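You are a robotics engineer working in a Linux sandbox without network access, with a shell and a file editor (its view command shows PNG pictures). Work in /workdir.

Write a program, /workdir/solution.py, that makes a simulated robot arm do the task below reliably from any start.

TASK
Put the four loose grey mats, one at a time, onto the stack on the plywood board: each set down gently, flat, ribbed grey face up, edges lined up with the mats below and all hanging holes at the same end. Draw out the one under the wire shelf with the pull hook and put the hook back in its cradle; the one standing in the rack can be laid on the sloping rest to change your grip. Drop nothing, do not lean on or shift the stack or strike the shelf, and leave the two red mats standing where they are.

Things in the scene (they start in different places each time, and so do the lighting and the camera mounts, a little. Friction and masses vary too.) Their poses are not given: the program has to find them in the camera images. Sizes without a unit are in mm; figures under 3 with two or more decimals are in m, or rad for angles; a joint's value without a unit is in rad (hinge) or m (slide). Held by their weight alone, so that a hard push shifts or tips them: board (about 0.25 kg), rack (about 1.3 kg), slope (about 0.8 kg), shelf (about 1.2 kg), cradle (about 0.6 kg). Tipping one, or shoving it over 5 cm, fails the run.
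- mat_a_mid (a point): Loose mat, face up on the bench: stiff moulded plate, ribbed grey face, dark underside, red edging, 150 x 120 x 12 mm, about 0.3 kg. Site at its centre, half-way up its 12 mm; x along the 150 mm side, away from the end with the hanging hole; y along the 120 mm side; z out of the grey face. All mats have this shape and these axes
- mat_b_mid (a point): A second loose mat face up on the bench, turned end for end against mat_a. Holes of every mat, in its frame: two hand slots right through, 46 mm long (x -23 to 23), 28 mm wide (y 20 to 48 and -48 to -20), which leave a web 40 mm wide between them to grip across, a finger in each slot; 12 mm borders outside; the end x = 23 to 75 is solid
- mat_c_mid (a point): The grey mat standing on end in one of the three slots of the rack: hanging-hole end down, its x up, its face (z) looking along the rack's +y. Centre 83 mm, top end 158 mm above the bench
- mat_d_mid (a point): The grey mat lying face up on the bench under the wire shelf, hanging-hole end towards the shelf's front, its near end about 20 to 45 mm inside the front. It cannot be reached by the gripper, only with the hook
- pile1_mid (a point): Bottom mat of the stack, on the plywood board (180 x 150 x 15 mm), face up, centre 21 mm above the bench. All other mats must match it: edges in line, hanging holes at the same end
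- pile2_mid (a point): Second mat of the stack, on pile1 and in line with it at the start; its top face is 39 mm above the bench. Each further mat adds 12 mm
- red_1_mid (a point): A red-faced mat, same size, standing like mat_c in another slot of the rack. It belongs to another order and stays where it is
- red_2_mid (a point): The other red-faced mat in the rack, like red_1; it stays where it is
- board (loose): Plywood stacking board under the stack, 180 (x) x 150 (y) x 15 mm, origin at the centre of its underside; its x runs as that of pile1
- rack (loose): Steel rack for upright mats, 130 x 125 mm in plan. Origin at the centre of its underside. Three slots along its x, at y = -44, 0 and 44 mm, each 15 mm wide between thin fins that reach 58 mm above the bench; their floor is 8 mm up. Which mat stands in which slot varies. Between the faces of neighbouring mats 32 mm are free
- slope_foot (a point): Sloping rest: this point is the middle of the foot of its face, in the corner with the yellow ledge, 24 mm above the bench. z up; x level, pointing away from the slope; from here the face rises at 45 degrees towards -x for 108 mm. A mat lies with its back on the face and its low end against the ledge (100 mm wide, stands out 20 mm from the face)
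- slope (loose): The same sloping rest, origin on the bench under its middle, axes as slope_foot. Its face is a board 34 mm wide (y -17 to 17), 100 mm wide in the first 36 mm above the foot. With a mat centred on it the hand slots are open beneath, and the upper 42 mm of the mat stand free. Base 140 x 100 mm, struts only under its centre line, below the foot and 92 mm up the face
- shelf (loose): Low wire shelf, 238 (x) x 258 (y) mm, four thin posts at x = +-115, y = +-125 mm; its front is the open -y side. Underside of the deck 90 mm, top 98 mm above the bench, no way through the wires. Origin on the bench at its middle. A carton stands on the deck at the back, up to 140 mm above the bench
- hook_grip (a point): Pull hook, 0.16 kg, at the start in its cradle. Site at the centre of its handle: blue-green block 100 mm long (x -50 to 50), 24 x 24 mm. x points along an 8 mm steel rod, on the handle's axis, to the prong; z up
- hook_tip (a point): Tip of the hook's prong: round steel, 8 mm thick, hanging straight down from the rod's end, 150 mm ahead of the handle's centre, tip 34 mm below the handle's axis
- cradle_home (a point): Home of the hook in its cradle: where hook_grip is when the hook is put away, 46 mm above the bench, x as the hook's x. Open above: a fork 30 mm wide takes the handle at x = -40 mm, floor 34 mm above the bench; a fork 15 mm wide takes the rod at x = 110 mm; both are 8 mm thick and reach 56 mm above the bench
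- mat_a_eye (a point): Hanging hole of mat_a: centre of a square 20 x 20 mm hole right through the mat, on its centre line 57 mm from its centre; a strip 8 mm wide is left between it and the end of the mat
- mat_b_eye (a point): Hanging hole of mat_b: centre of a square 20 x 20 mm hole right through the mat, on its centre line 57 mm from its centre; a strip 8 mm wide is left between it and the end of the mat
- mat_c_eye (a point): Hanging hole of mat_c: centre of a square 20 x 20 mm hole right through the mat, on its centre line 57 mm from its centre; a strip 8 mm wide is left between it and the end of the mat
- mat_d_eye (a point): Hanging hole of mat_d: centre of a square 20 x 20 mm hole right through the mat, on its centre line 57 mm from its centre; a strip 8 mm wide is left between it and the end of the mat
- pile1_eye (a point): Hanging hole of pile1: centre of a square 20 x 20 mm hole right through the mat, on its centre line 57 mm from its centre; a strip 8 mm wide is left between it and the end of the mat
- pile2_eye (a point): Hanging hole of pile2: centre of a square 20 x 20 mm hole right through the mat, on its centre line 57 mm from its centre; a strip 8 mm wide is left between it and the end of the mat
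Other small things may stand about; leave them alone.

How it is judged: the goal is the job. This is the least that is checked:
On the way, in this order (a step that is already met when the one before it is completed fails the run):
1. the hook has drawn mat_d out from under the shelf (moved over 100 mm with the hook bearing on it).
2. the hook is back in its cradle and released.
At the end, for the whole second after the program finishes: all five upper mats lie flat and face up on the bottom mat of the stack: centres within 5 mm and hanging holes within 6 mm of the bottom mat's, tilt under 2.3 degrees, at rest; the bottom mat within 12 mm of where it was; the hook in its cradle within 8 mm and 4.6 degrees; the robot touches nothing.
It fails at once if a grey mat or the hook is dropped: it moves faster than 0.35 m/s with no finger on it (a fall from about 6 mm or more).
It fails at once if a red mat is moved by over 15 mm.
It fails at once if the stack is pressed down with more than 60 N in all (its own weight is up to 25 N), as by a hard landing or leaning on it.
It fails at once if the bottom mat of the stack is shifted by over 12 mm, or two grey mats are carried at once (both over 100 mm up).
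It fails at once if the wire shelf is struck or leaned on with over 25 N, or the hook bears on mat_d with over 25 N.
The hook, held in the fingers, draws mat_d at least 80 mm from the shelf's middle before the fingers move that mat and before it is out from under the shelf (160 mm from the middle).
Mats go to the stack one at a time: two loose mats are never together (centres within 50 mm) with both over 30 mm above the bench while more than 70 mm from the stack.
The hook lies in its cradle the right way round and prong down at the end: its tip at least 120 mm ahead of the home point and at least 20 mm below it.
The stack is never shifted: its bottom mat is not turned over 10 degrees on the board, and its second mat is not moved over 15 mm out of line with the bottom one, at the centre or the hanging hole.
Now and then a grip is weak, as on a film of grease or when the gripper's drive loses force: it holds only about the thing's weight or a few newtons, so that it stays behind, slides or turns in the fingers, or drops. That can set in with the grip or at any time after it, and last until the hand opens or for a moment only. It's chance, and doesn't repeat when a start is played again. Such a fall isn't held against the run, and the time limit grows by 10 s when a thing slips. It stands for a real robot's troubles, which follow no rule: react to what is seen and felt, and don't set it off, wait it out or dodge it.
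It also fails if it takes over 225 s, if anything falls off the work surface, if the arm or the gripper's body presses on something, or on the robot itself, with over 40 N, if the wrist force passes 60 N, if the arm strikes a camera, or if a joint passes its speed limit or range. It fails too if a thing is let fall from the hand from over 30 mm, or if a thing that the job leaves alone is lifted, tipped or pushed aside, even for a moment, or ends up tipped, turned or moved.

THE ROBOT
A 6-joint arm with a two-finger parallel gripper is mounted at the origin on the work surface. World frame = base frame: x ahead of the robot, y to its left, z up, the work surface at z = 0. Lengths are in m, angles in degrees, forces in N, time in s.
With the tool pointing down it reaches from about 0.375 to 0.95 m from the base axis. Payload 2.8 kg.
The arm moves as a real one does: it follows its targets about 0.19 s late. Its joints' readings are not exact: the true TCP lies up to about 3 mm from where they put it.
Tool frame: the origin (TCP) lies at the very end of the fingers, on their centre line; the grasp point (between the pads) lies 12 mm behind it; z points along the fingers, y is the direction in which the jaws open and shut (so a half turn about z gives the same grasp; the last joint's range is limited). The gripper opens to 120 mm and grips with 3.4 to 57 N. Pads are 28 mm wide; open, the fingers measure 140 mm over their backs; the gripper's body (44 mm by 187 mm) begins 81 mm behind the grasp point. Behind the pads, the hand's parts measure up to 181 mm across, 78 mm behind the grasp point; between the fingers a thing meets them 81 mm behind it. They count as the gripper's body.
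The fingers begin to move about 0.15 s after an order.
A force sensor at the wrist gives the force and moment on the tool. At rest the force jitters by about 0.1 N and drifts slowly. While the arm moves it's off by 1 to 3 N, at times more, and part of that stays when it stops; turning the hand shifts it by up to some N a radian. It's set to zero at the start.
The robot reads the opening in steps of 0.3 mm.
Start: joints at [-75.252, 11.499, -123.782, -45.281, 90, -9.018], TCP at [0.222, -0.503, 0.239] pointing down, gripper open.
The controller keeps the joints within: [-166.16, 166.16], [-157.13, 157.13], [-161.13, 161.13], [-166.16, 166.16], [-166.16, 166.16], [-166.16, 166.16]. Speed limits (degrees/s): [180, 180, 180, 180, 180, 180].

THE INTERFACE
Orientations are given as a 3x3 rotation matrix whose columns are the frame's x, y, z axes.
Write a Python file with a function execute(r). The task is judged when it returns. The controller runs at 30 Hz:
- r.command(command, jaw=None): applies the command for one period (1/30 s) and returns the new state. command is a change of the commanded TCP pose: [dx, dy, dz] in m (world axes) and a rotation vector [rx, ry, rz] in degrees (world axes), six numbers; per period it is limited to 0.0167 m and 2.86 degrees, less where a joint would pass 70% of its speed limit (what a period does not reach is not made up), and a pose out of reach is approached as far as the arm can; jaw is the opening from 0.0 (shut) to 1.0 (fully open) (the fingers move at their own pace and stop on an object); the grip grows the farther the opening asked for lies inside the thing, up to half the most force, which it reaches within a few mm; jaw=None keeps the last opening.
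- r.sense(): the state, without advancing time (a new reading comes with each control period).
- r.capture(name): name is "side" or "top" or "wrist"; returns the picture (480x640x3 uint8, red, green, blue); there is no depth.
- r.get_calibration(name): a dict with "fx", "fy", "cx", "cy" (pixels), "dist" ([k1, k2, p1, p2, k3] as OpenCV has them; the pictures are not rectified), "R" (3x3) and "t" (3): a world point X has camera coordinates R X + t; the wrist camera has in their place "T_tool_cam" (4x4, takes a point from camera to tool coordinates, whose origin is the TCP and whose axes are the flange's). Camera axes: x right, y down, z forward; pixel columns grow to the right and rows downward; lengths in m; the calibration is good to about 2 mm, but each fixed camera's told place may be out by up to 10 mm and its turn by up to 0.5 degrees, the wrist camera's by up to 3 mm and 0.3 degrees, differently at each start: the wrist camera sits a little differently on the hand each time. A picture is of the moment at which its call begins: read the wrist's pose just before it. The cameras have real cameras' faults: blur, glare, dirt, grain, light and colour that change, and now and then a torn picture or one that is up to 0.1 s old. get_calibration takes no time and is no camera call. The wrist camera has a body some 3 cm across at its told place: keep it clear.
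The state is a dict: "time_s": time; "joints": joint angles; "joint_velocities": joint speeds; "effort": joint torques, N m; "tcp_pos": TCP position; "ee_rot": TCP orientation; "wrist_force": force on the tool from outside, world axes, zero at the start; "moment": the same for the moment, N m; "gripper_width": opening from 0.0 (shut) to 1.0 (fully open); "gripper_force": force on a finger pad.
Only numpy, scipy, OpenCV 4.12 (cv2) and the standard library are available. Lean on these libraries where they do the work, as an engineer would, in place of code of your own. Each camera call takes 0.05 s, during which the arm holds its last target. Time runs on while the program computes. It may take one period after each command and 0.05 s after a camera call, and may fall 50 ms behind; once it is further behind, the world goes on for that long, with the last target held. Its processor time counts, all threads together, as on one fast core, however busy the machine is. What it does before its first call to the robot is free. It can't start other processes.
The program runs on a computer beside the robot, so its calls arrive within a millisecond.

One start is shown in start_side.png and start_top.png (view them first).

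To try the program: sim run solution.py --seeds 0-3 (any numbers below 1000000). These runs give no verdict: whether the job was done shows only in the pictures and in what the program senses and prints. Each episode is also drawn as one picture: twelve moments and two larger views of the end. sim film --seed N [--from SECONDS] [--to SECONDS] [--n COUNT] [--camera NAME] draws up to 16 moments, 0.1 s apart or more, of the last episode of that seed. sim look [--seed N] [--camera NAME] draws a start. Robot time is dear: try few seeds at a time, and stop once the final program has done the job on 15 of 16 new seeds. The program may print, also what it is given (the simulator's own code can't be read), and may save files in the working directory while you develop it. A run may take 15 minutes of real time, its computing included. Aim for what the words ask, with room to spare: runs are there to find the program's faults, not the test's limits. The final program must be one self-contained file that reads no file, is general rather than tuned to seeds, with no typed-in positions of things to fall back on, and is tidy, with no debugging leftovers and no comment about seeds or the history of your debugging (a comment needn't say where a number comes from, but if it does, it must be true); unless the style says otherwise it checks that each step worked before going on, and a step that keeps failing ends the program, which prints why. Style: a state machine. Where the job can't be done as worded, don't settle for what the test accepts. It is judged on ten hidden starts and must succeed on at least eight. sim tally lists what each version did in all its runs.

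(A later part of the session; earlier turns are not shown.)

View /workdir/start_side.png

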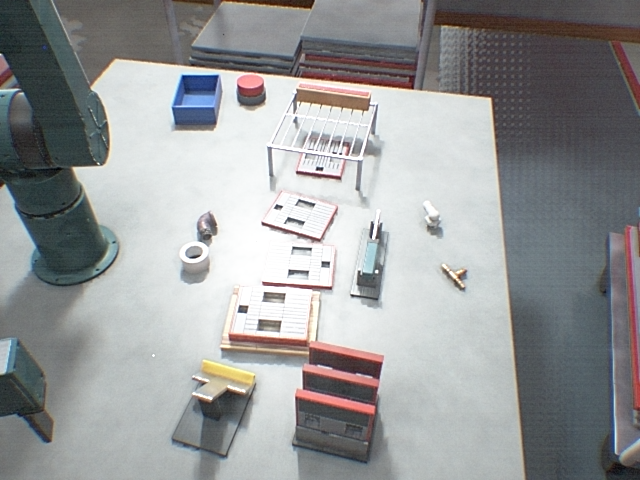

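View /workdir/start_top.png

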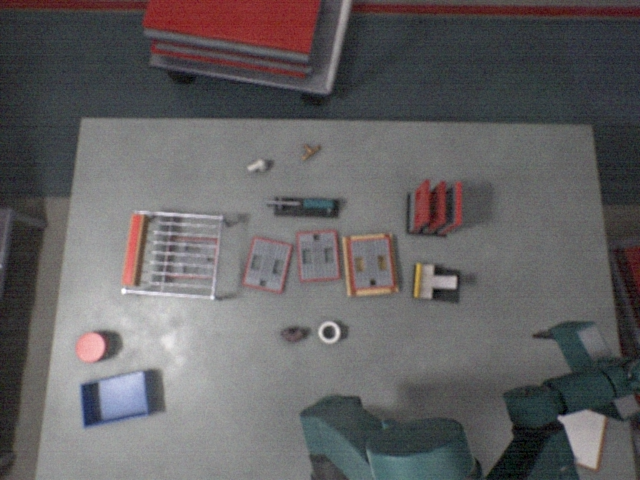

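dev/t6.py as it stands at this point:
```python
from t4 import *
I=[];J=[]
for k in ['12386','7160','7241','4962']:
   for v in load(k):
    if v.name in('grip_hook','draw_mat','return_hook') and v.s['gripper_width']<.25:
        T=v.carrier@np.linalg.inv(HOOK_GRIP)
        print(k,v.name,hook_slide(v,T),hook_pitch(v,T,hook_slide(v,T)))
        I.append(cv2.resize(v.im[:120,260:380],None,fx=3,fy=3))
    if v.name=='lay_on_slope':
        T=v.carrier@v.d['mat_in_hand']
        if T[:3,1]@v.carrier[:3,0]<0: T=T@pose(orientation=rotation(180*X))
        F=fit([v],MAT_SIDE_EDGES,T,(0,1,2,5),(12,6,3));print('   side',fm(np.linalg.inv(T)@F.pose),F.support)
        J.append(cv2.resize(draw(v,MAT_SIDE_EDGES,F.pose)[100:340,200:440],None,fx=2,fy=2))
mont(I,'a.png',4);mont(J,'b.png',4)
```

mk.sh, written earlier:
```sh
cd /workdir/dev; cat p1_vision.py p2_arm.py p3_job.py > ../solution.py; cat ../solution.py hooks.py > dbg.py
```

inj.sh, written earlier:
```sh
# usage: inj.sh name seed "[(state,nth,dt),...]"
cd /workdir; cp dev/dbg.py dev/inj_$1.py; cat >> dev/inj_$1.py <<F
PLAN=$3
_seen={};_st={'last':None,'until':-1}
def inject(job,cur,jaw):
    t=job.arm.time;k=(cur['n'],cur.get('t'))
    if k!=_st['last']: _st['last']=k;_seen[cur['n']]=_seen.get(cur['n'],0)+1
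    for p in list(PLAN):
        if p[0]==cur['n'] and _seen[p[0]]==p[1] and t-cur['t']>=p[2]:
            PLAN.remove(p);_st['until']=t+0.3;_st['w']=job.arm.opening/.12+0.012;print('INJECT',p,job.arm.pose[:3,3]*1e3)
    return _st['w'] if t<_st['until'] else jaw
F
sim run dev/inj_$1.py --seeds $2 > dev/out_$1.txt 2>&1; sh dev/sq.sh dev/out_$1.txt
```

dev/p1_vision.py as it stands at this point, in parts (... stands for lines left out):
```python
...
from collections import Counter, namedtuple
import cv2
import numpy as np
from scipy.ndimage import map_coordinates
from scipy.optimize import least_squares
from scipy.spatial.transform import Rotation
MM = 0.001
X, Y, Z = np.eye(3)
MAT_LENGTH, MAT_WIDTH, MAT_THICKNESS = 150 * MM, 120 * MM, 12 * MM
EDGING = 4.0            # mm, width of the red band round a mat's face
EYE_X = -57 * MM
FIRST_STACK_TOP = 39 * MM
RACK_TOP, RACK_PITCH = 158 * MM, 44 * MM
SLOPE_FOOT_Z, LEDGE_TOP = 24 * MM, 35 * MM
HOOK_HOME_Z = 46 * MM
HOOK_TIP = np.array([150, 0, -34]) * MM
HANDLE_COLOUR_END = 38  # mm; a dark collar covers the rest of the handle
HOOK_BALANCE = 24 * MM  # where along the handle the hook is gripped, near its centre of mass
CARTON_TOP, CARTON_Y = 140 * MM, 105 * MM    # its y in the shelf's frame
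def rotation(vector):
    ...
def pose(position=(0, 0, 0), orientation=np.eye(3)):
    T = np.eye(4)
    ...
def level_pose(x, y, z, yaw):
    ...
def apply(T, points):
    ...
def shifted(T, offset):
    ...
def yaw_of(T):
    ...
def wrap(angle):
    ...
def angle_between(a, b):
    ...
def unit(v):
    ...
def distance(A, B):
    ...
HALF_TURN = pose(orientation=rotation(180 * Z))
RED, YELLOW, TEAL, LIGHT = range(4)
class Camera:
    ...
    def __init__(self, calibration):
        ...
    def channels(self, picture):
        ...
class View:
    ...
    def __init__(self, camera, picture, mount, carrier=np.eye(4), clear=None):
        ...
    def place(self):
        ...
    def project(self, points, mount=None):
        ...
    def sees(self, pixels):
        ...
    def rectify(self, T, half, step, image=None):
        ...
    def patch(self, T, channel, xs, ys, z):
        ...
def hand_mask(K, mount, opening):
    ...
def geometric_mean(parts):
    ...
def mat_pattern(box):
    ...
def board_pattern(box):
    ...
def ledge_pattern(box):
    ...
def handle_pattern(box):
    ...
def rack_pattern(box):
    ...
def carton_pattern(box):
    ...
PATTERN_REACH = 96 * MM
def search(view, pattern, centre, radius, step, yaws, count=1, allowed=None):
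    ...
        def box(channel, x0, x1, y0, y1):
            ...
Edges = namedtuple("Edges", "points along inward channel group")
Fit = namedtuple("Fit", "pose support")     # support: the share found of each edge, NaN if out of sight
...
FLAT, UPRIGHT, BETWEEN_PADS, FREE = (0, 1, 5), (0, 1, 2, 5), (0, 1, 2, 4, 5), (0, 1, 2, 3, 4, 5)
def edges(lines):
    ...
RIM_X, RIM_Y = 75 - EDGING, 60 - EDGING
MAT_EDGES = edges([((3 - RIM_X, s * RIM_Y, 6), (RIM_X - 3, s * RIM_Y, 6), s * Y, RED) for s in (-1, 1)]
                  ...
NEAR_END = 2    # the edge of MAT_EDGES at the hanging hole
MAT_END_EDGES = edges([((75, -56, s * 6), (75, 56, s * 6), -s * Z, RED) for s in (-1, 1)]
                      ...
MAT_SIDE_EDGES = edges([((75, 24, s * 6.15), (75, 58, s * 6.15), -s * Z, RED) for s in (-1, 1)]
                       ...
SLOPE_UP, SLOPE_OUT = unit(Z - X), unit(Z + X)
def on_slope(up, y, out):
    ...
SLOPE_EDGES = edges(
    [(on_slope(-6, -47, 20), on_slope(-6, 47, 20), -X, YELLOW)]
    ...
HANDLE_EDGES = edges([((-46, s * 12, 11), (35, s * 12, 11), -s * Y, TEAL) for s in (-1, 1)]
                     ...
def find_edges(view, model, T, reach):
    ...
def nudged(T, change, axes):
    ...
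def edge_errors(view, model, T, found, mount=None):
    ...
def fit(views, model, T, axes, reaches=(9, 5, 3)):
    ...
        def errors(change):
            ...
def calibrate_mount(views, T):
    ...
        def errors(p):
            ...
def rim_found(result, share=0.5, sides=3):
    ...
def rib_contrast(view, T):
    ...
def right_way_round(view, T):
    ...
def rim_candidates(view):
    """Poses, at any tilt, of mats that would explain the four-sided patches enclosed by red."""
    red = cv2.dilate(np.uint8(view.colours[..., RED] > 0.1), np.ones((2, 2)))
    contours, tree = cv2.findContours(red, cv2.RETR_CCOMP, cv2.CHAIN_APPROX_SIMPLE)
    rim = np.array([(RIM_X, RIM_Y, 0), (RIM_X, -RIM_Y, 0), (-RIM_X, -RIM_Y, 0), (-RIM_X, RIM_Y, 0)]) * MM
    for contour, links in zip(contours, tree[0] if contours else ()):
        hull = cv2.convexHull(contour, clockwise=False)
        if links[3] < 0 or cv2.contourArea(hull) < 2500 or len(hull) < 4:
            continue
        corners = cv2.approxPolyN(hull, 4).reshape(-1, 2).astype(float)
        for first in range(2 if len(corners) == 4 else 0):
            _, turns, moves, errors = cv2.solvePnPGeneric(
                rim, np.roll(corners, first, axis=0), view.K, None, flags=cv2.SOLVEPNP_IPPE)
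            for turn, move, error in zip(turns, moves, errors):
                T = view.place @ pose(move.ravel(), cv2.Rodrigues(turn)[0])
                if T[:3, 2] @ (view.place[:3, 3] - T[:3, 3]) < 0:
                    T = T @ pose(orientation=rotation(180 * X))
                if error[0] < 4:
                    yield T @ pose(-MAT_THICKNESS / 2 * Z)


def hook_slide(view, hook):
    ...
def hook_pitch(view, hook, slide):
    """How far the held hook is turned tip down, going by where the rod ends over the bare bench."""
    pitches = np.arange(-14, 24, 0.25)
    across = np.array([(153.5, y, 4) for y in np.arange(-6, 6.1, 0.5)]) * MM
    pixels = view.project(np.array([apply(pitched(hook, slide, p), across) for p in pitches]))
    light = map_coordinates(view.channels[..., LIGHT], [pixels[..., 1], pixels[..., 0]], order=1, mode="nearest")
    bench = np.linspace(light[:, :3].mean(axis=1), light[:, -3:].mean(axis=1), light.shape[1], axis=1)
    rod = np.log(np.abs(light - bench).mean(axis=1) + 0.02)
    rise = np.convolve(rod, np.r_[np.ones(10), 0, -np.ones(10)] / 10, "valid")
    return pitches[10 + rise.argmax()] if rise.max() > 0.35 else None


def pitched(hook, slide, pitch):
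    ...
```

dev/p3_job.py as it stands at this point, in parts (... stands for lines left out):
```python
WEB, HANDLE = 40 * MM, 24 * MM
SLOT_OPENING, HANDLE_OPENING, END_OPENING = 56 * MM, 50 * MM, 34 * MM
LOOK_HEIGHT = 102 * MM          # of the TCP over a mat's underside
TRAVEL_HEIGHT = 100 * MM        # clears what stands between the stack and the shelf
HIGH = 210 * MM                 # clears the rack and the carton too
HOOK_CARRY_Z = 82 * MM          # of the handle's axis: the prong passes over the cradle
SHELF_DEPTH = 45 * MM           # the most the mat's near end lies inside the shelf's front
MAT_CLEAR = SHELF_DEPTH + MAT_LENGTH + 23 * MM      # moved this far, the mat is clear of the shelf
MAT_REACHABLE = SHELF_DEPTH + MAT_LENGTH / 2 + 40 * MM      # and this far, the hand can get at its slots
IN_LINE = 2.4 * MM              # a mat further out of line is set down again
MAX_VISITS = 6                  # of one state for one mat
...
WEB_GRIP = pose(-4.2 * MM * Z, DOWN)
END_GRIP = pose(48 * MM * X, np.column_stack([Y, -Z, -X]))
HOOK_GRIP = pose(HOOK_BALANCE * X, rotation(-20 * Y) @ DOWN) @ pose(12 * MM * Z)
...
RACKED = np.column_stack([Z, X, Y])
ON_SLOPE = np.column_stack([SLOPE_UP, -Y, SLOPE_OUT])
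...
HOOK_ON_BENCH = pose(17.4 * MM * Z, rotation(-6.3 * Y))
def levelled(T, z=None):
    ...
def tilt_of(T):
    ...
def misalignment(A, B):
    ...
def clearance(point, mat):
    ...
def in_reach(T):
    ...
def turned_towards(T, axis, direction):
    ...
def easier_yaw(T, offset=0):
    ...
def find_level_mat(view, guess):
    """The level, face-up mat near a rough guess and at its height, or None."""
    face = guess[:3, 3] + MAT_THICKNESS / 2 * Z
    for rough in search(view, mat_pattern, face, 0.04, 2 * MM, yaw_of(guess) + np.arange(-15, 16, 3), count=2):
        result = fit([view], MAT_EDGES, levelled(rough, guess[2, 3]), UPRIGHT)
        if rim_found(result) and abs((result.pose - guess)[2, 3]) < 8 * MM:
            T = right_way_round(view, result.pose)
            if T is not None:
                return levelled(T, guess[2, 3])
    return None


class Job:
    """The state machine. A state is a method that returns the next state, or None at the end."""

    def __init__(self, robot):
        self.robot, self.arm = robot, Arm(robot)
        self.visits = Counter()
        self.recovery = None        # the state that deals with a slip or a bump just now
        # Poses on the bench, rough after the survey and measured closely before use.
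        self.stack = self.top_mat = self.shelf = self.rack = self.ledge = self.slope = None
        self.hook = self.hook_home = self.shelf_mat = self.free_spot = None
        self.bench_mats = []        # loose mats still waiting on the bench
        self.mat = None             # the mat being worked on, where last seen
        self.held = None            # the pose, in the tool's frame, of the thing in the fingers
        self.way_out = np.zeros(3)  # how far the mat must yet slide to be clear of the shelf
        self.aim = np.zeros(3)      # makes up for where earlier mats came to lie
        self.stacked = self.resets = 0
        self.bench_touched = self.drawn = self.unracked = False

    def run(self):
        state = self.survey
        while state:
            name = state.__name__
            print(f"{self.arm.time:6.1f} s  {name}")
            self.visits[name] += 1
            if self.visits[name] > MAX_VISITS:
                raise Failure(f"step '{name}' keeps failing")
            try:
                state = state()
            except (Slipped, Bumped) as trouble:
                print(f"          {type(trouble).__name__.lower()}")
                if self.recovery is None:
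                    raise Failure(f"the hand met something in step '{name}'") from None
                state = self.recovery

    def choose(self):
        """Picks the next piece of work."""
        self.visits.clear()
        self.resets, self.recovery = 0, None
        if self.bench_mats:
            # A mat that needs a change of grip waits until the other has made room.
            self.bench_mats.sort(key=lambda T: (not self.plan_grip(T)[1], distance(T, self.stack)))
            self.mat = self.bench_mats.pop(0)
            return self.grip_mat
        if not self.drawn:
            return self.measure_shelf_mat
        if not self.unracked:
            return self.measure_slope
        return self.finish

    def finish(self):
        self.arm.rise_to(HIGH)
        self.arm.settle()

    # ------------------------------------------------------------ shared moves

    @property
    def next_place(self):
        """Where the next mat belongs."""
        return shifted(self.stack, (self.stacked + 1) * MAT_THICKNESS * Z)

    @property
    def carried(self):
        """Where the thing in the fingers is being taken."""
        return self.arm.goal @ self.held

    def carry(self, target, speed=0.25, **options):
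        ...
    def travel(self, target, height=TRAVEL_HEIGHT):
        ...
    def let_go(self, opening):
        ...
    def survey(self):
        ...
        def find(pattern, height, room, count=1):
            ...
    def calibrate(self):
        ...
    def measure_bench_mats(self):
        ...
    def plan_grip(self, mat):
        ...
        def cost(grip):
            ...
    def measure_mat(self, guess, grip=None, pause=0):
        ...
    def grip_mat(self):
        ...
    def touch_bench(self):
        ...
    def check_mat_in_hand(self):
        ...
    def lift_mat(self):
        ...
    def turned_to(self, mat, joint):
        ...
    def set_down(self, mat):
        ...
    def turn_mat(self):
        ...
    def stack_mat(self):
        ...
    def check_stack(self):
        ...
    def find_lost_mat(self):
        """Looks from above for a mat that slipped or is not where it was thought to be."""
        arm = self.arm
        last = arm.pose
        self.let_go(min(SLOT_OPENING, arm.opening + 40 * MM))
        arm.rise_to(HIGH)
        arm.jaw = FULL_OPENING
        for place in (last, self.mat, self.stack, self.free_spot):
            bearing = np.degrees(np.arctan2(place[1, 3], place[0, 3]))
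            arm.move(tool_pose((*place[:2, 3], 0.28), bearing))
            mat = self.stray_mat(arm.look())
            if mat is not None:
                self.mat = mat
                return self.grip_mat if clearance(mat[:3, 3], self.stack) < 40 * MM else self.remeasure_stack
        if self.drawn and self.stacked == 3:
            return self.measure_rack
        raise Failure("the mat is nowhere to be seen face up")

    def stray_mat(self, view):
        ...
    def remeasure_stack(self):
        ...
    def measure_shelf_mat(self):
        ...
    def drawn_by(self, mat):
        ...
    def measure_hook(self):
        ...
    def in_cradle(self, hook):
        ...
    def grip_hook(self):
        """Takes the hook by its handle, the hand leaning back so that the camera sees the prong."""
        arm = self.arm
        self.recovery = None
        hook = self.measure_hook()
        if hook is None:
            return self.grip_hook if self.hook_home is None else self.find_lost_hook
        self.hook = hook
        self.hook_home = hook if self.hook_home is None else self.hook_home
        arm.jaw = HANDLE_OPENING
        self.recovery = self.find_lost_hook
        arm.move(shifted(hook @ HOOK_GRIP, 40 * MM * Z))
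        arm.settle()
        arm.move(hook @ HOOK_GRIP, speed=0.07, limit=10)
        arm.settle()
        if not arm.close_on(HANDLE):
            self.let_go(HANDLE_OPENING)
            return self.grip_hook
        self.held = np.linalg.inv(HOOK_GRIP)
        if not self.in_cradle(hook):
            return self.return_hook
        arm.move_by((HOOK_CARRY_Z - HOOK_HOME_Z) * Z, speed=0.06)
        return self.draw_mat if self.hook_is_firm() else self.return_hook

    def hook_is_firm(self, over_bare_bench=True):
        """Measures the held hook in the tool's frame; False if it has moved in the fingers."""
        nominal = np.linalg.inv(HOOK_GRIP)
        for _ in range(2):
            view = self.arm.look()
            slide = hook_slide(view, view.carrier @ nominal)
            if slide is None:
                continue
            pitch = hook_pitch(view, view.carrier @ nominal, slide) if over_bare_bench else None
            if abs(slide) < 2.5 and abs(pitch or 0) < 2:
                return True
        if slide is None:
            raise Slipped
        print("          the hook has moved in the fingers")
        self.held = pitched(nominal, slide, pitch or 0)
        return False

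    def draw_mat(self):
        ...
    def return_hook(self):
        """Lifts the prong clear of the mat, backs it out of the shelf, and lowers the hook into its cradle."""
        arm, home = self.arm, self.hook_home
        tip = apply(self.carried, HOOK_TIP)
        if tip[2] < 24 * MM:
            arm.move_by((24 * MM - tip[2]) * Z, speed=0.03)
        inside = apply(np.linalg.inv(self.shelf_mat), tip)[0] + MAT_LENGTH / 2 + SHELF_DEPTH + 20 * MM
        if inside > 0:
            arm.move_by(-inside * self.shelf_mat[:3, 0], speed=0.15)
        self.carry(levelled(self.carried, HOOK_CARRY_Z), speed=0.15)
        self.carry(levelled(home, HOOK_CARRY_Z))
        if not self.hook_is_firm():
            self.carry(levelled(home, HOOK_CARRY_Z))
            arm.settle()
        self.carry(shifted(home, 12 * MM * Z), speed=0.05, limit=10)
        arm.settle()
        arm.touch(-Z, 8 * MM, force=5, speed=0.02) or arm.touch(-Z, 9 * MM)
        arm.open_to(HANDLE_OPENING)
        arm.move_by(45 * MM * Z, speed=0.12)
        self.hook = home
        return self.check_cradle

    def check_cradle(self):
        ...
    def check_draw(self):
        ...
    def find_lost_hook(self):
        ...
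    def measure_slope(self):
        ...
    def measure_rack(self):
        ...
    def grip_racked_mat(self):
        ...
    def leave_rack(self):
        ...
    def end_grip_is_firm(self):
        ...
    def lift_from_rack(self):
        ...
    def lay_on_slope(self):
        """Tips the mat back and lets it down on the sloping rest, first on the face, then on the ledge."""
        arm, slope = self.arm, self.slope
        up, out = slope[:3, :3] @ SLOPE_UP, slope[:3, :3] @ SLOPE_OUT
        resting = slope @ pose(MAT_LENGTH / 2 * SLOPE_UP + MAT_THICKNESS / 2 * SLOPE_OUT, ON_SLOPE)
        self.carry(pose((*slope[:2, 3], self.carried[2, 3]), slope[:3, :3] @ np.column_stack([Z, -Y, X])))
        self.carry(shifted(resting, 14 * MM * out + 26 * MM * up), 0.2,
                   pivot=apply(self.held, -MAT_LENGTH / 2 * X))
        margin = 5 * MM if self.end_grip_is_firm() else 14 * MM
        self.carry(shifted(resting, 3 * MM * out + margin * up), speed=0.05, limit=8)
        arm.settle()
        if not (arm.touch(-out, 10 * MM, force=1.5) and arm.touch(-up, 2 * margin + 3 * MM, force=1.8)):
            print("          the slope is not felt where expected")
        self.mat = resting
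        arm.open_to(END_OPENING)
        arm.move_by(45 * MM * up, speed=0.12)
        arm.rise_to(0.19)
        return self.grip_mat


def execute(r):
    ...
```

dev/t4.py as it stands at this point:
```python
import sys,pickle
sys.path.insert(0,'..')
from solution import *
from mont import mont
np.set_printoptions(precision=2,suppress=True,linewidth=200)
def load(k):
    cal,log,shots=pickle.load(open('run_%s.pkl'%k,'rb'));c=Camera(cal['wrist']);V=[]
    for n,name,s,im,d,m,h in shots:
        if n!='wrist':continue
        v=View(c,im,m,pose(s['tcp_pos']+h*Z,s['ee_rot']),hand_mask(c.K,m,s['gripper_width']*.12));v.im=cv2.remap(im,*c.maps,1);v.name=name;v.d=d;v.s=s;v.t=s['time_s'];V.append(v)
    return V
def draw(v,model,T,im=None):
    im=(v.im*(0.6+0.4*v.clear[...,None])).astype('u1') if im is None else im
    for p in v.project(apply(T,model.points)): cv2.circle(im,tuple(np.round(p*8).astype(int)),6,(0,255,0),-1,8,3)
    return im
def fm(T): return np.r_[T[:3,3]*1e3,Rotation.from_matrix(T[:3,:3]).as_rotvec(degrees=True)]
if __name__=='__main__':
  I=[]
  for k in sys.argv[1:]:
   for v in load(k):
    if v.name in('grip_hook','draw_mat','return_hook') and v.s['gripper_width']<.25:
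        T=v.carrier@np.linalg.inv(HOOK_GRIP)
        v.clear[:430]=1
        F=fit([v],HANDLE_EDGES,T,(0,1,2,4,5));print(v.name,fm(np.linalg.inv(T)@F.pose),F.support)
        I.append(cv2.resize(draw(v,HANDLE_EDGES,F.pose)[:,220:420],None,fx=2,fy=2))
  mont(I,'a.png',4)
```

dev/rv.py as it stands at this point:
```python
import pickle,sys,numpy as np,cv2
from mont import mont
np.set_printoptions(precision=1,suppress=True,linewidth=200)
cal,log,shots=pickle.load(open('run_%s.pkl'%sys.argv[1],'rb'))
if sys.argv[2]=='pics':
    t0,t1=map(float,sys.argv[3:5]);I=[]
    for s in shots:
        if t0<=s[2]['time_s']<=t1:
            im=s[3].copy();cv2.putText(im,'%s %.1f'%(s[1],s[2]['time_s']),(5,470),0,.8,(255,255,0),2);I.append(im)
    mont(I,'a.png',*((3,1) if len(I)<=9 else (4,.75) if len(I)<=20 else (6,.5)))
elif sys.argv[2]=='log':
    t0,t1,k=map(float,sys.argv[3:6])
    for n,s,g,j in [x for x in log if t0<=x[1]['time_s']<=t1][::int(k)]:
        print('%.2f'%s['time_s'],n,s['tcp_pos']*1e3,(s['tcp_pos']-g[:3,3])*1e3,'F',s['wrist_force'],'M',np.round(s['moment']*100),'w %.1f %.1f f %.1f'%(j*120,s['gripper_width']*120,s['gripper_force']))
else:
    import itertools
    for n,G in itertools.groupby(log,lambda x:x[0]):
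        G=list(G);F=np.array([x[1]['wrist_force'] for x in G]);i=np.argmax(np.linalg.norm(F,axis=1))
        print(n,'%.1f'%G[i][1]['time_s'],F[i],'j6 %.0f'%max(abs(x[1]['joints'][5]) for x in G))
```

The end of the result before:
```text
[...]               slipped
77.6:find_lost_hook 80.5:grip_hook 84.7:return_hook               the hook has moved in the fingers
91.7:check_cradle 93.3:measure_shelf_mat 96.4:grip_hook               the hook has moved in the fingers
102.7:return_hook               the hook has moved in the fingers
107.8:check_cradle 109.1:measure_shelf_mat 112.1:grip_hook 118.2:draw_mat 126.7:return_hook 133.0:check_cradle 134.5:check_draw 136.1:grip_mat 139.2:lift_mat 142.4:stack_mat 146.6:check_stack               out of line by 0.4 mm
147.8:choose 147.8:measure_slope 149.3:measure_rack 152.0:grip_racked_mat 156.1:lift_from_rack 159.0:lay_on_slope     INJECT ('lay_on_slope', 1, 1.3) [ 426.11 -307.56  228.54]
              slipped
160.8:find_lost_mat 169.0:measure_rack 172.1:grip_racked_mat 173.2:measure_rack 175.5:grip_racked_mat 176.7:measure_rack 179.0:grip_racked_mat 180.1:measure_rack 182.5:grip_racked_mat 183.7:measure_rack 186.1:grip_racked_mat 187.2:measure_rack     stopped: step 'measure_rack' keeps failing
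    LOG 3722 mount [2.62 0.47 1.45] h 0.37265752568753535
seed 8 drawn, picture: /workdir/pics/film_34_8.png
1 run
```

```bash
cd /workdir; wc -l solution.py; ls -la dev/run_*; sim film --seed 8 --from 159.5 --to 162.5 --n 12 --camera side; sim film --seed 8 --from 76.8 --to 92 --n 16 --camera wrist; sim film --seed 8 --from 58 --to 66 --n 8 --camera wrist
```

View /workdir/pics/film_34_8.png

```text
1375 solution.py
-rw-r--r-- 1 agent agent 43063103 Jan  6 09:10 dev/run_12386.pkl
-rw-r--r-- 1 agent agent 44041647 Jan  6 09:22 dev/run_2149.pkl
-rw-r--r-- 1 agent agent 40201309 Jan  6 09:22 dev/run_3171.pkl
-rw-r--r-- 1 agent agent 67108864 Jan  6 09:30 dev/run_3722.pkl
-rw-r--r-- 1 agent agent 40260090 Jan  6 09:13 dev/run_4962.pkl
-rw-r--r-- 1 agent agent 36402771 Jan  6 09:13 dev/run_7160.pkl
-rw-r--r-- 1 agent agent 41199755 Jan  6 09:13 dev/run_7241.pkl
-rw-r--r-- 1 agent agent 42313564 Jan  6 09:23 dev/run_9648.pkl
picture: /workdir/pics/part_0_8.png
picture: /workdir/pics/part_1_8.png
picture: /workdir/pics/part_2_8.png
```

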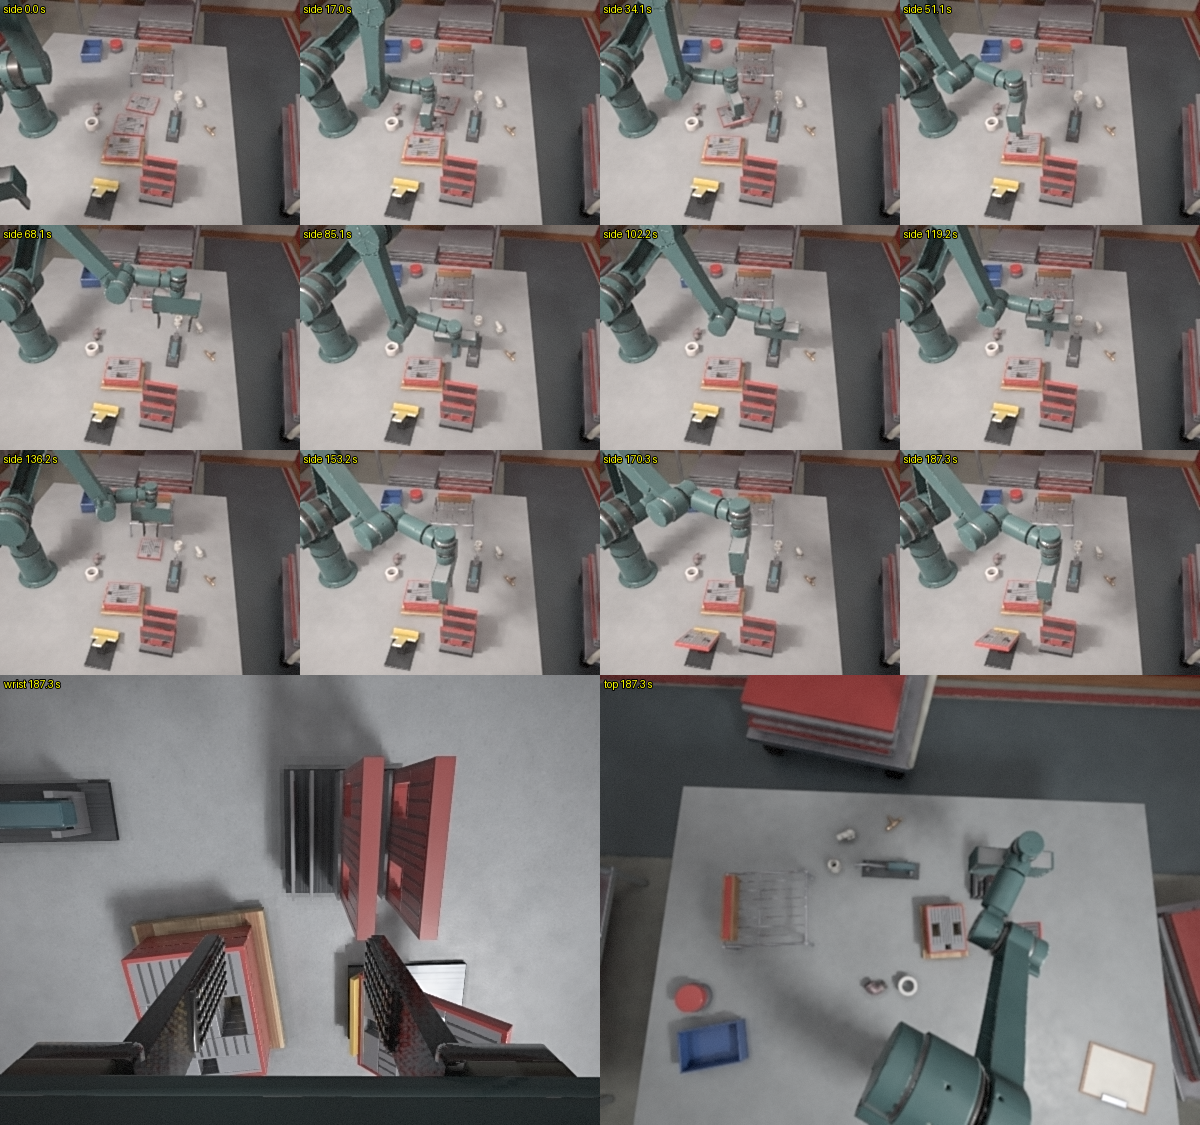

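View /workdir/pics/part_1_8.png

```bash
cd /workdir/dev; cat > salv.py <<'E'
import pickle,io,numpy as np,cv2
# salvage the shots from a truncated log
got=[]
class U(pickle._Unpickler): pass
u=U(open('run_3722.pkl','rb'))
try: u.load()
except Exception as e: print(type(e))
vals=list(u.memo.values())
shots=[v for v in vals if isinstance(v,tuple) and len(v)==7 and isinstance(v[0],str)]
cal=[v for v in vals if isinstance(v,dict) and 'wrist' in v][0]
log=[v for v in vals if isinstance(v,list) and len(v)>1000][0]
print(len(shots),shots[-1][2]['time_s'],len(log))
pickle.dump((cal,log,shots),open('run_A.pkl','wb'))
E
python3 salv.py; cat > t6.py <<'E'
from t4 import *
I=[]
for k in sys.argv[1:]:
   for v in load(k):
    if v.name in('grip_hook','draw_mat','return_hook') and v.s['gripper_width']<.25:
        T=v.carrier@np.linalg.inv(HOOK_GRIP)
        s=hook_slide(v,T);print(k,v.name,'%.1f'%v.t,s,s is not None and hook_pitch(v,T,s))
        I.append(v.im[:320,200:440])
mont(I,'a.png',8)
E
python3 t6.py A
```

View /workdir/dev/a.png

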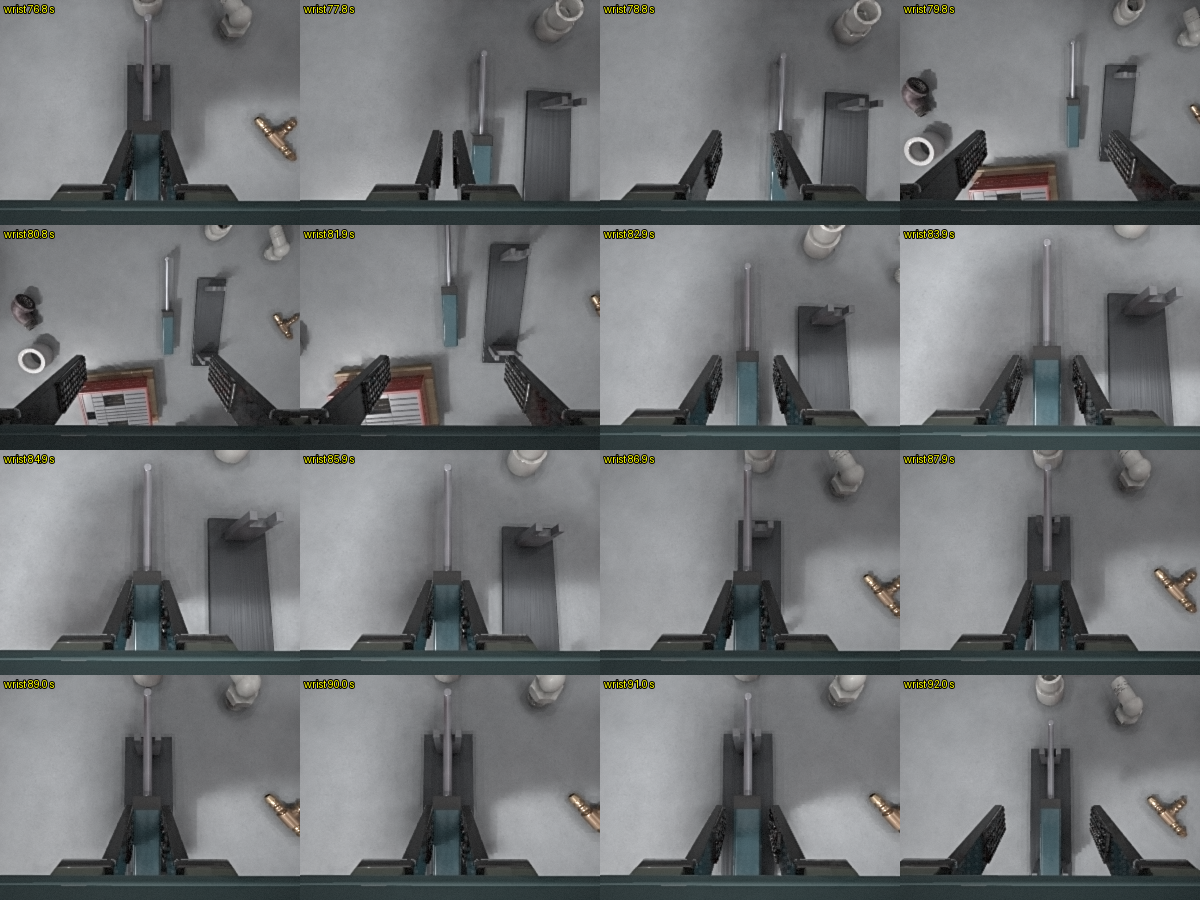

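```text
<class 'EOFError'>
68 172.125 5429
A grip_hook 60.1 -0.16653748172094396 2.0
A grip_hook 60.4 -0.17527243336031972 2.0
A return_hook 61.6 -0.16166302786148634 -5.5
A return_hook 61.9 -0.15019771806156967 -5.75
A grip_hook 76.5 0.0845462004932358 1.5
A return_hook 87.3 -0.06792930481528714 2.0
A return_hook 87.5 -0.05920100105897319 2.0
A grip_hook 102.4 -0.2832785201514909 2.0
A grip_hook 102.7 -0.30147884208959397 2.0
A return_hook 103.5 -0.30464651039955015 -5.5
A return_hook 103.7 -0.2743258423768751 -5.75
A grip_hook 118.2 -0.2485372039410194 1.75
A draw_mat 119.5 -0.2857051470443821 0.75
A draw_mat 121.2 -0.28211080393064947 13.5
A return_hook 129.1 -0.22385572211246085 1.75
```

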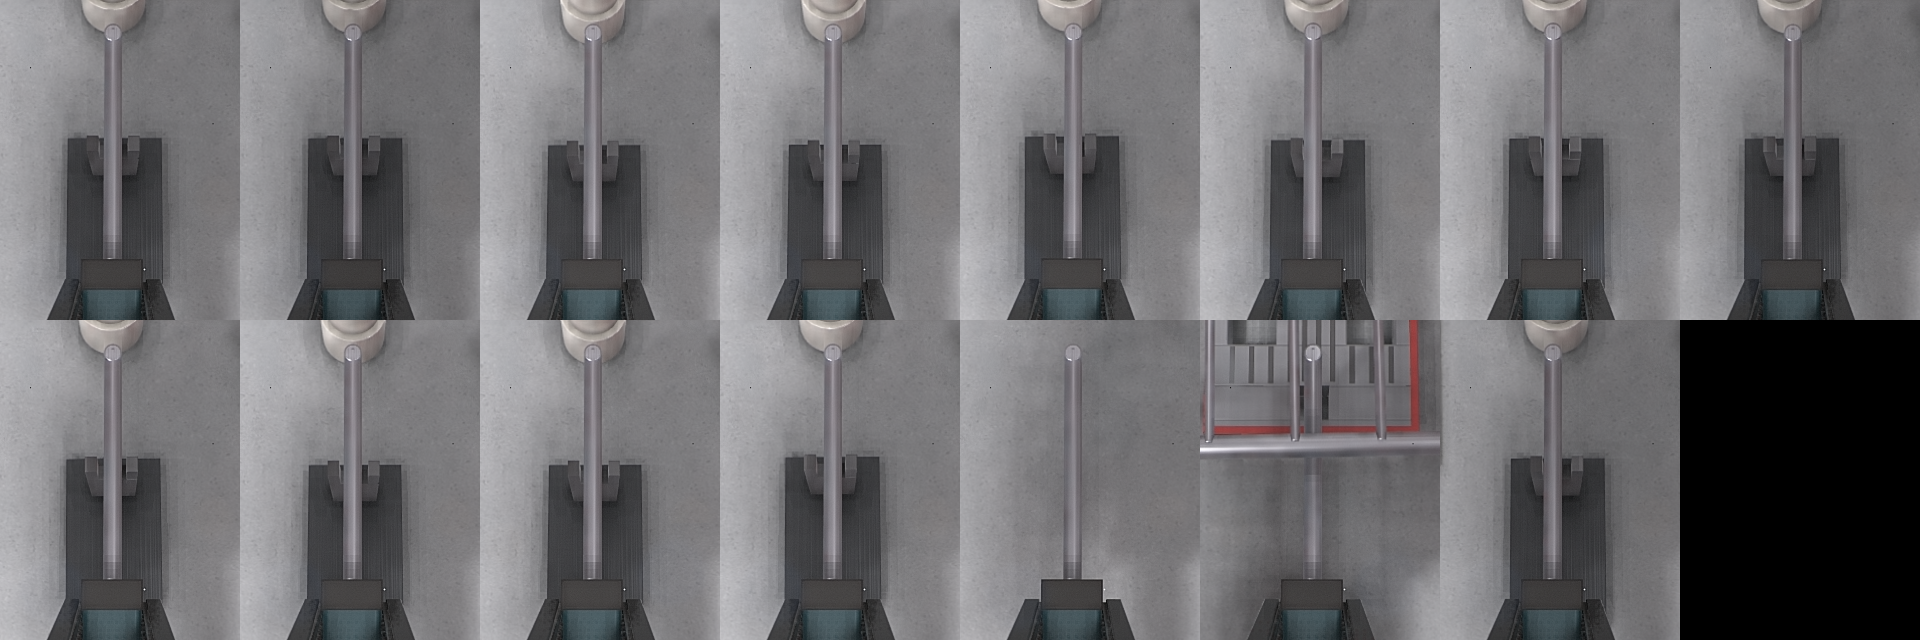

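```bash
cd /workdir/dev; cat > t8.py <<'E'
from t4 import *
I=[]
for v in load(sys.argv[1]):
    if v.name=='find_lost_mat':
        im=None;print('view',v.t)
        for T in rim_candidates(v):
            F=fit([v],MAT_EDGES,T,FREE);print(fm(F.pose),'%.0f'%tilt_of(F.pose),F.support,rib_contrast(v,F.pose),rib_contrast(v,F.pose@HALF_TURN));im=draw(v,MAT_EDGES,F.pose,im)
        I.append(v.im if im is None else im)
mont(I,'a.png',3)
E
python3 t8.py A
```

View /workdir/dev/a.png

```text
view 27.2667
[ 470.7    94.31   11.62    2.74    4.69 -151.03] 4 [1. 1. 1. 1.] -0.0035945177 0.3483513
[ 470.71   94.3    11.63    2.74    4.69 -151.03] 4 [1. 1. 1. 1.] -0.0035998225 0.34822884
[490.19 210.14   3.91  -0.24  -0.16  -6.73] 0 [0.47 1.   1.   1.  ] 0.3410206 -0.0014917254
view 164.4167
view 166.0667
view 167.475
[ 457.83  -97.61   67.99   -0.29   -0.4  -174.69] 0 [1. 1. 1. 1.] -0.00514102 0.35391417
[ 457.83  -97.61   68.     -0.28   -0.38 -174.69] 0 [1. 1. 1. 1.] -0.0051259995 0.3538969
view 169.0333
```

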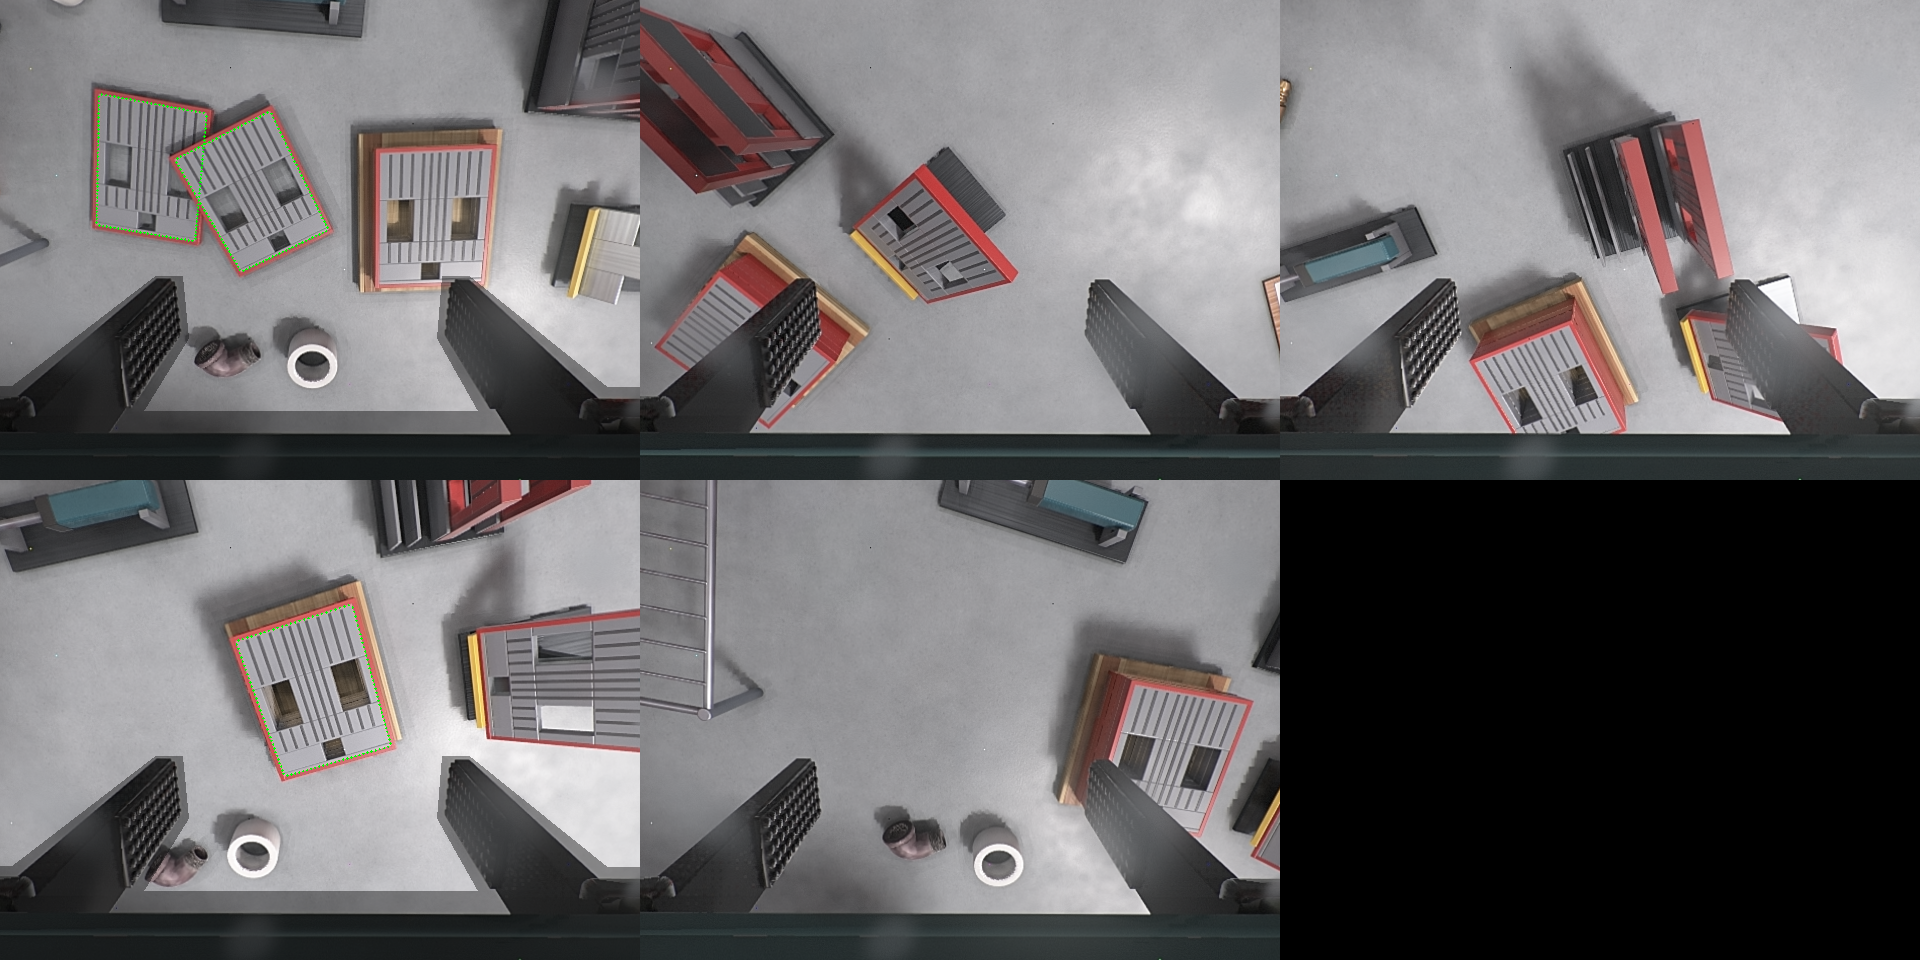

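```bash
cd /workdir/dev; python3 - <<'E'
s=open('p1_vision.py').read()
s=s.replace('''    """How far the held hook is turned tip down, going by where the rod ends over the bare bench."""
''','''    """How far the held hook is turned tip down, going by where the rod ends; None if that does not show."""
    along = view.patch(pitched(hook, slide, 0), LIGHT, np.arange(150, 157, 0.5), np.arange(-2, 2.1), 4)
    if np.abs(along[:, 3:] - along[:, :-3]).mean(axis=0).max() > 0.05:
        return 0.0
''')
s=s.replace("red = cv2.dilate(np.uint8(view.colours[..., RED] > 0.1), np.ones((2, 2)))","red = cv2.dilate(np.uint8(view.colours[..., RED] > 0.08), np.ones((3, 3)))")
open('p1_vision.py','w').write(s)
s=open('p3_job.py').read()
a=s.index("        for place in (last, self.mat, self.stack, self.free_spot)");b=s.index("            mat = self.stray_mat(")
s=s[:a]+'''        outlooks = [tool_pose((*T[:2, 3], 0.28), np.degrees(np.arctan2(T[1, 3], T[0, 3])))
                    for T in (last, self.stack, self.free_spot)]
        if self.unracked:
            outlooks.insert(1, self.slope_place @ self.plan_grip(self.slope_place)[0] @ pose(-0.2 * Z))
        for outlook in outlooks:
            arm.move(outlook)
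'''+s[b:]
s=s.replace("        if self.drawn and self.stacked == 3:\n","        if self.unracked:\n")
s=s.replace('''        resting = slope @ pose(MAT_LENGTH / 2 * SLOPE_UP + MAT_THICKNESS / 2 * SLOPE_OUT, ON_SLOPE)
''','''        resting = self.slope_place
''')
s=s.replace('''    @property
    def carried(''','''    @property
    def slope_place(self):
        """Where a mat lies on the sloping rest."""
        return self.slope @ pose(MAT_LENGTH / 2 * SLOPE_UP + MAT_THICKNESS / 2 * SLOPE_OUT, ON_SLOPE)

    @property
    def carried(''')
s=s.replace("abs(pitch or 0) < 2:","abs(pitch or 0) < 2.5:")
s=s.replace("return self.draw_mat if self.hook_is_firm() else","return self.draw_mat if self.hook_is_firm(over_bare_bench=False) else")
s=s.replace("over_bare_bench","rod_in_sight")
s=s.replace("self.draw_mat if self.hook_is_firm(rod_in_sight=False) else self.return_hook","self.draw_mat")
s=s.replace("self.hook_is_firm(rod_in_sight=pull > 0.1)","self.hook_is_firm()")
open('p3_job.py','w').write(s)
s=open('hooks.py').read()
s=s.replace("        pickle.dump(","        shots=[x[:3]+(cv2.imencode('.webp' if 0 else '.jpg',x[3],[cv2.IMWRITE_JPEG_QUALITY,99,cv2.IMWRITE_JPEG_SAMPLING_FACTOR,cv2.IMWRITE_JPEG_SAMPLING_FACTOR_444])[1],)+x[4:] for x in shots]\n        pickle.dump(")
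open('hooks.py','w').write(s)
s=open('t4.py').read()
s=s.replace("        if n!='wrist':continue","        if n!='wrist':continue\n        if im.ndim<3: im=cv2.imdecode(im,1)")
open('t4.py','w').write(s)
s=open('rv.py').read()
s=s.replace("im=s[3].copy()","im=s[3].copy() if s[3].ndim==3 else cv2.imdecode(s[3],1)")
open('rv.py','w').write(s)
E
sh mk.sh; python3 t6.py A 12386 7160 7241 4962 3171 2149 9648 | awk '{printf "%s:%s ",$2,$5}END{print ""}'
(sh inj.sh B 30 "[('stack_mat',1,1.15),('draw_mat',1,6.5),('lay_on_slope',1,1.3)]" > oB.txt &
sh inj.sh C 31 "[('stack_mat',2,0.85),('lift_from_rack',1,1.7),('lift_mat',7,1.6),('return_hook',1,2.2)]" > oC.txt & wait); cat oB.txt oC.txt
```

```text
grip_hook:0.0 grip_hook:0.0 return_hook:0.0 return_hook:0.0 grip_hook:0.0 return_hook:0.0 return_hook:0.0 grip_hook:0.0 grip_hook:0.0 return_hook:0.0 return_hook:0.0 grip_hook:0.0 draw_mat:0.0 draw_mat:0.0 return_hook:0.0 grip_hook:0.0 draw_mat:0.0 draw_mat:0.0 return_hook:0.0 grip_hook:0.0 draw_mat:0.0 draw_mat:0.0 return_hook:0.0 grip_hook:0.0 draw_mat:0.0 draw_mat:0.0 return_hook:0.0 grip_hook:0.0 draw_mat:0.0 draw_mat:0.0 return_hook:0.0 grip_hook:0.0 draw_mat:0.0 draw_mat:0.0 return_hook:0.0 grip_hook:0.0 draw_mat:0.0 draw_mat:0.0 return_hook:0.0 grip_hook:0.0 draw_mat:0.0 draw_mat:0.0 return_hook:0.0 
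seed 30: ran (131.22 s, 1.06 s of it while the program computed)
  peaks (forces smoothed over 0.04 s; joint_speed as a share of its limit): {'wrist_N': 19.49, 'joint_speed': 0.61}
  printed:
0.0:survey 0.0:calibrate 8.7:measure_bench_mats 10.5:choose 10.5:grip_mat 16.4:lift_mat 20.6:stack_mat     INJECT ('stack_mat', 1, 1.15) [451.32 -61.79  54.12]
              slipped
22.3:find_lost_mat 27.4:grip_mat 31.5:lift_mat 32.5:stack_mat 35.8:check_stack               out of line by 1.5 mm
37.0:choose 37.0:grip_mat 41.3:lift_mat 42.5:stack_mat 47.1:check_stack               out of line by 0.7 mm
48.4:choose 48.4:measure_shelf_mat 51.4:grip_hook 57.1:draw_mat     INJECT ('draw_mat', 1, 6.5) [489.99 191.54  27.34]
65.8:return_hook               the hook has moved in the fingers
              bumped
69.8:find_lost_hook 72.6:check_cradle 73.8:check_draw 76.2:measure_shelf_mat 78.5:check_draw 79.9:grip_mat 83.4:lift_mat 87.3:stack_mat 91.7:check_stack               out of line by 0.2 mm
92.9:choose 92.9:measure_slope 94.4:measure_rack 97.1:grip_racked_mat 101.2:lift_from_rack 104.1:lay_on_slope     INJECT ('lay_on_slope', 1, 1.3) [ 426.79 -300.3   224.11]
              the mat gives in the fingers
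              the slope is not felt where expected
115.6:grip_mat 120.7:lift_mat 123.2:stack_mat 127.8:check_stack               out of line by 0.4 mm
129.1:choose 129.1:finish     done: four mats stacked, hook in its cradle
    LOG 5812 mount [ 3.63 -2.14 -0.39] h 0.3626443020442443
seed 30 drawn, picture: /workdir/pics/film_35_30.png
1 run
seed 31: ran (126.62 s, 1.81 s of it while the program computed)
  peaks (forces smoothed over 0.04 s; joint_speed as a share of its limit): {'wrist_N': 8.25, 'joint_speed': 0.57}
  printed:
0.0:survey 0.0:calibrate 8.8:measure_bench_mats 10.9:choose 10.9:grip_mat 16.8:lift_mat 20.9:stack_mat 25.1:check_stack               out of line by 1.2 mm
26.4:choose 26.4:grip_mat 32.0:lift_mat 33.2:stack_mat     INJECT ('stack_mat', 2, 0.85) [472.95  83.77  63.3 ]
              slipped
34.6:find_lost_mat 37.9:remeasure_stack 39.6:grip_mat 43.3:lift_mat 44.5:stack_mat 48.8:check_stack               out of line by 0.5 mm
50.1:choose 50.1:measure_shelf_mat 53.1:grip_hook 58.9:draw_mat 67.4:return_hook     INJECT ('return_hook', 1, 2.2) [648.27 104.1   72.  ]
              the hook has moved in the fingers
              slipped
70.1:find_lost_hook 73.0:check_cradle 74.1:check_draw 75.6:grip_mat 78.7:lift_mat 81.7:stack_mat 86.1:check_stack               out of line by 0.6 mm
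87.4:choose 87.4:measure_slope 88.9:measure_rack 91.7:grip_racked_mat 95.8:lift_from_rack     INJECT ('lift_from_rack', 1, 1.7) [ 637.53 -211.17  220.08]
              slipped
98.1:find_lost_mat 106.7:measure_rack 109.8:grip_racked_mat 111.0:measure_rack 113.3:grip_racked_mat 114.5:measure_rack 116.9:grip_racked_mat 118.0:measure_rack 120.4:grip_racked_mat 121.5:measure_rack 124.0:grip_racked_mat 125.2:measure_rack     stopped: step 'measure_rack' keeps failing
    LOG 12155 mount [ 0.01 -2.47  1.13] h 0.37953660754373386
seed 31 drawn, picture: /workdir/pics/film_36_31.png
1 run
```

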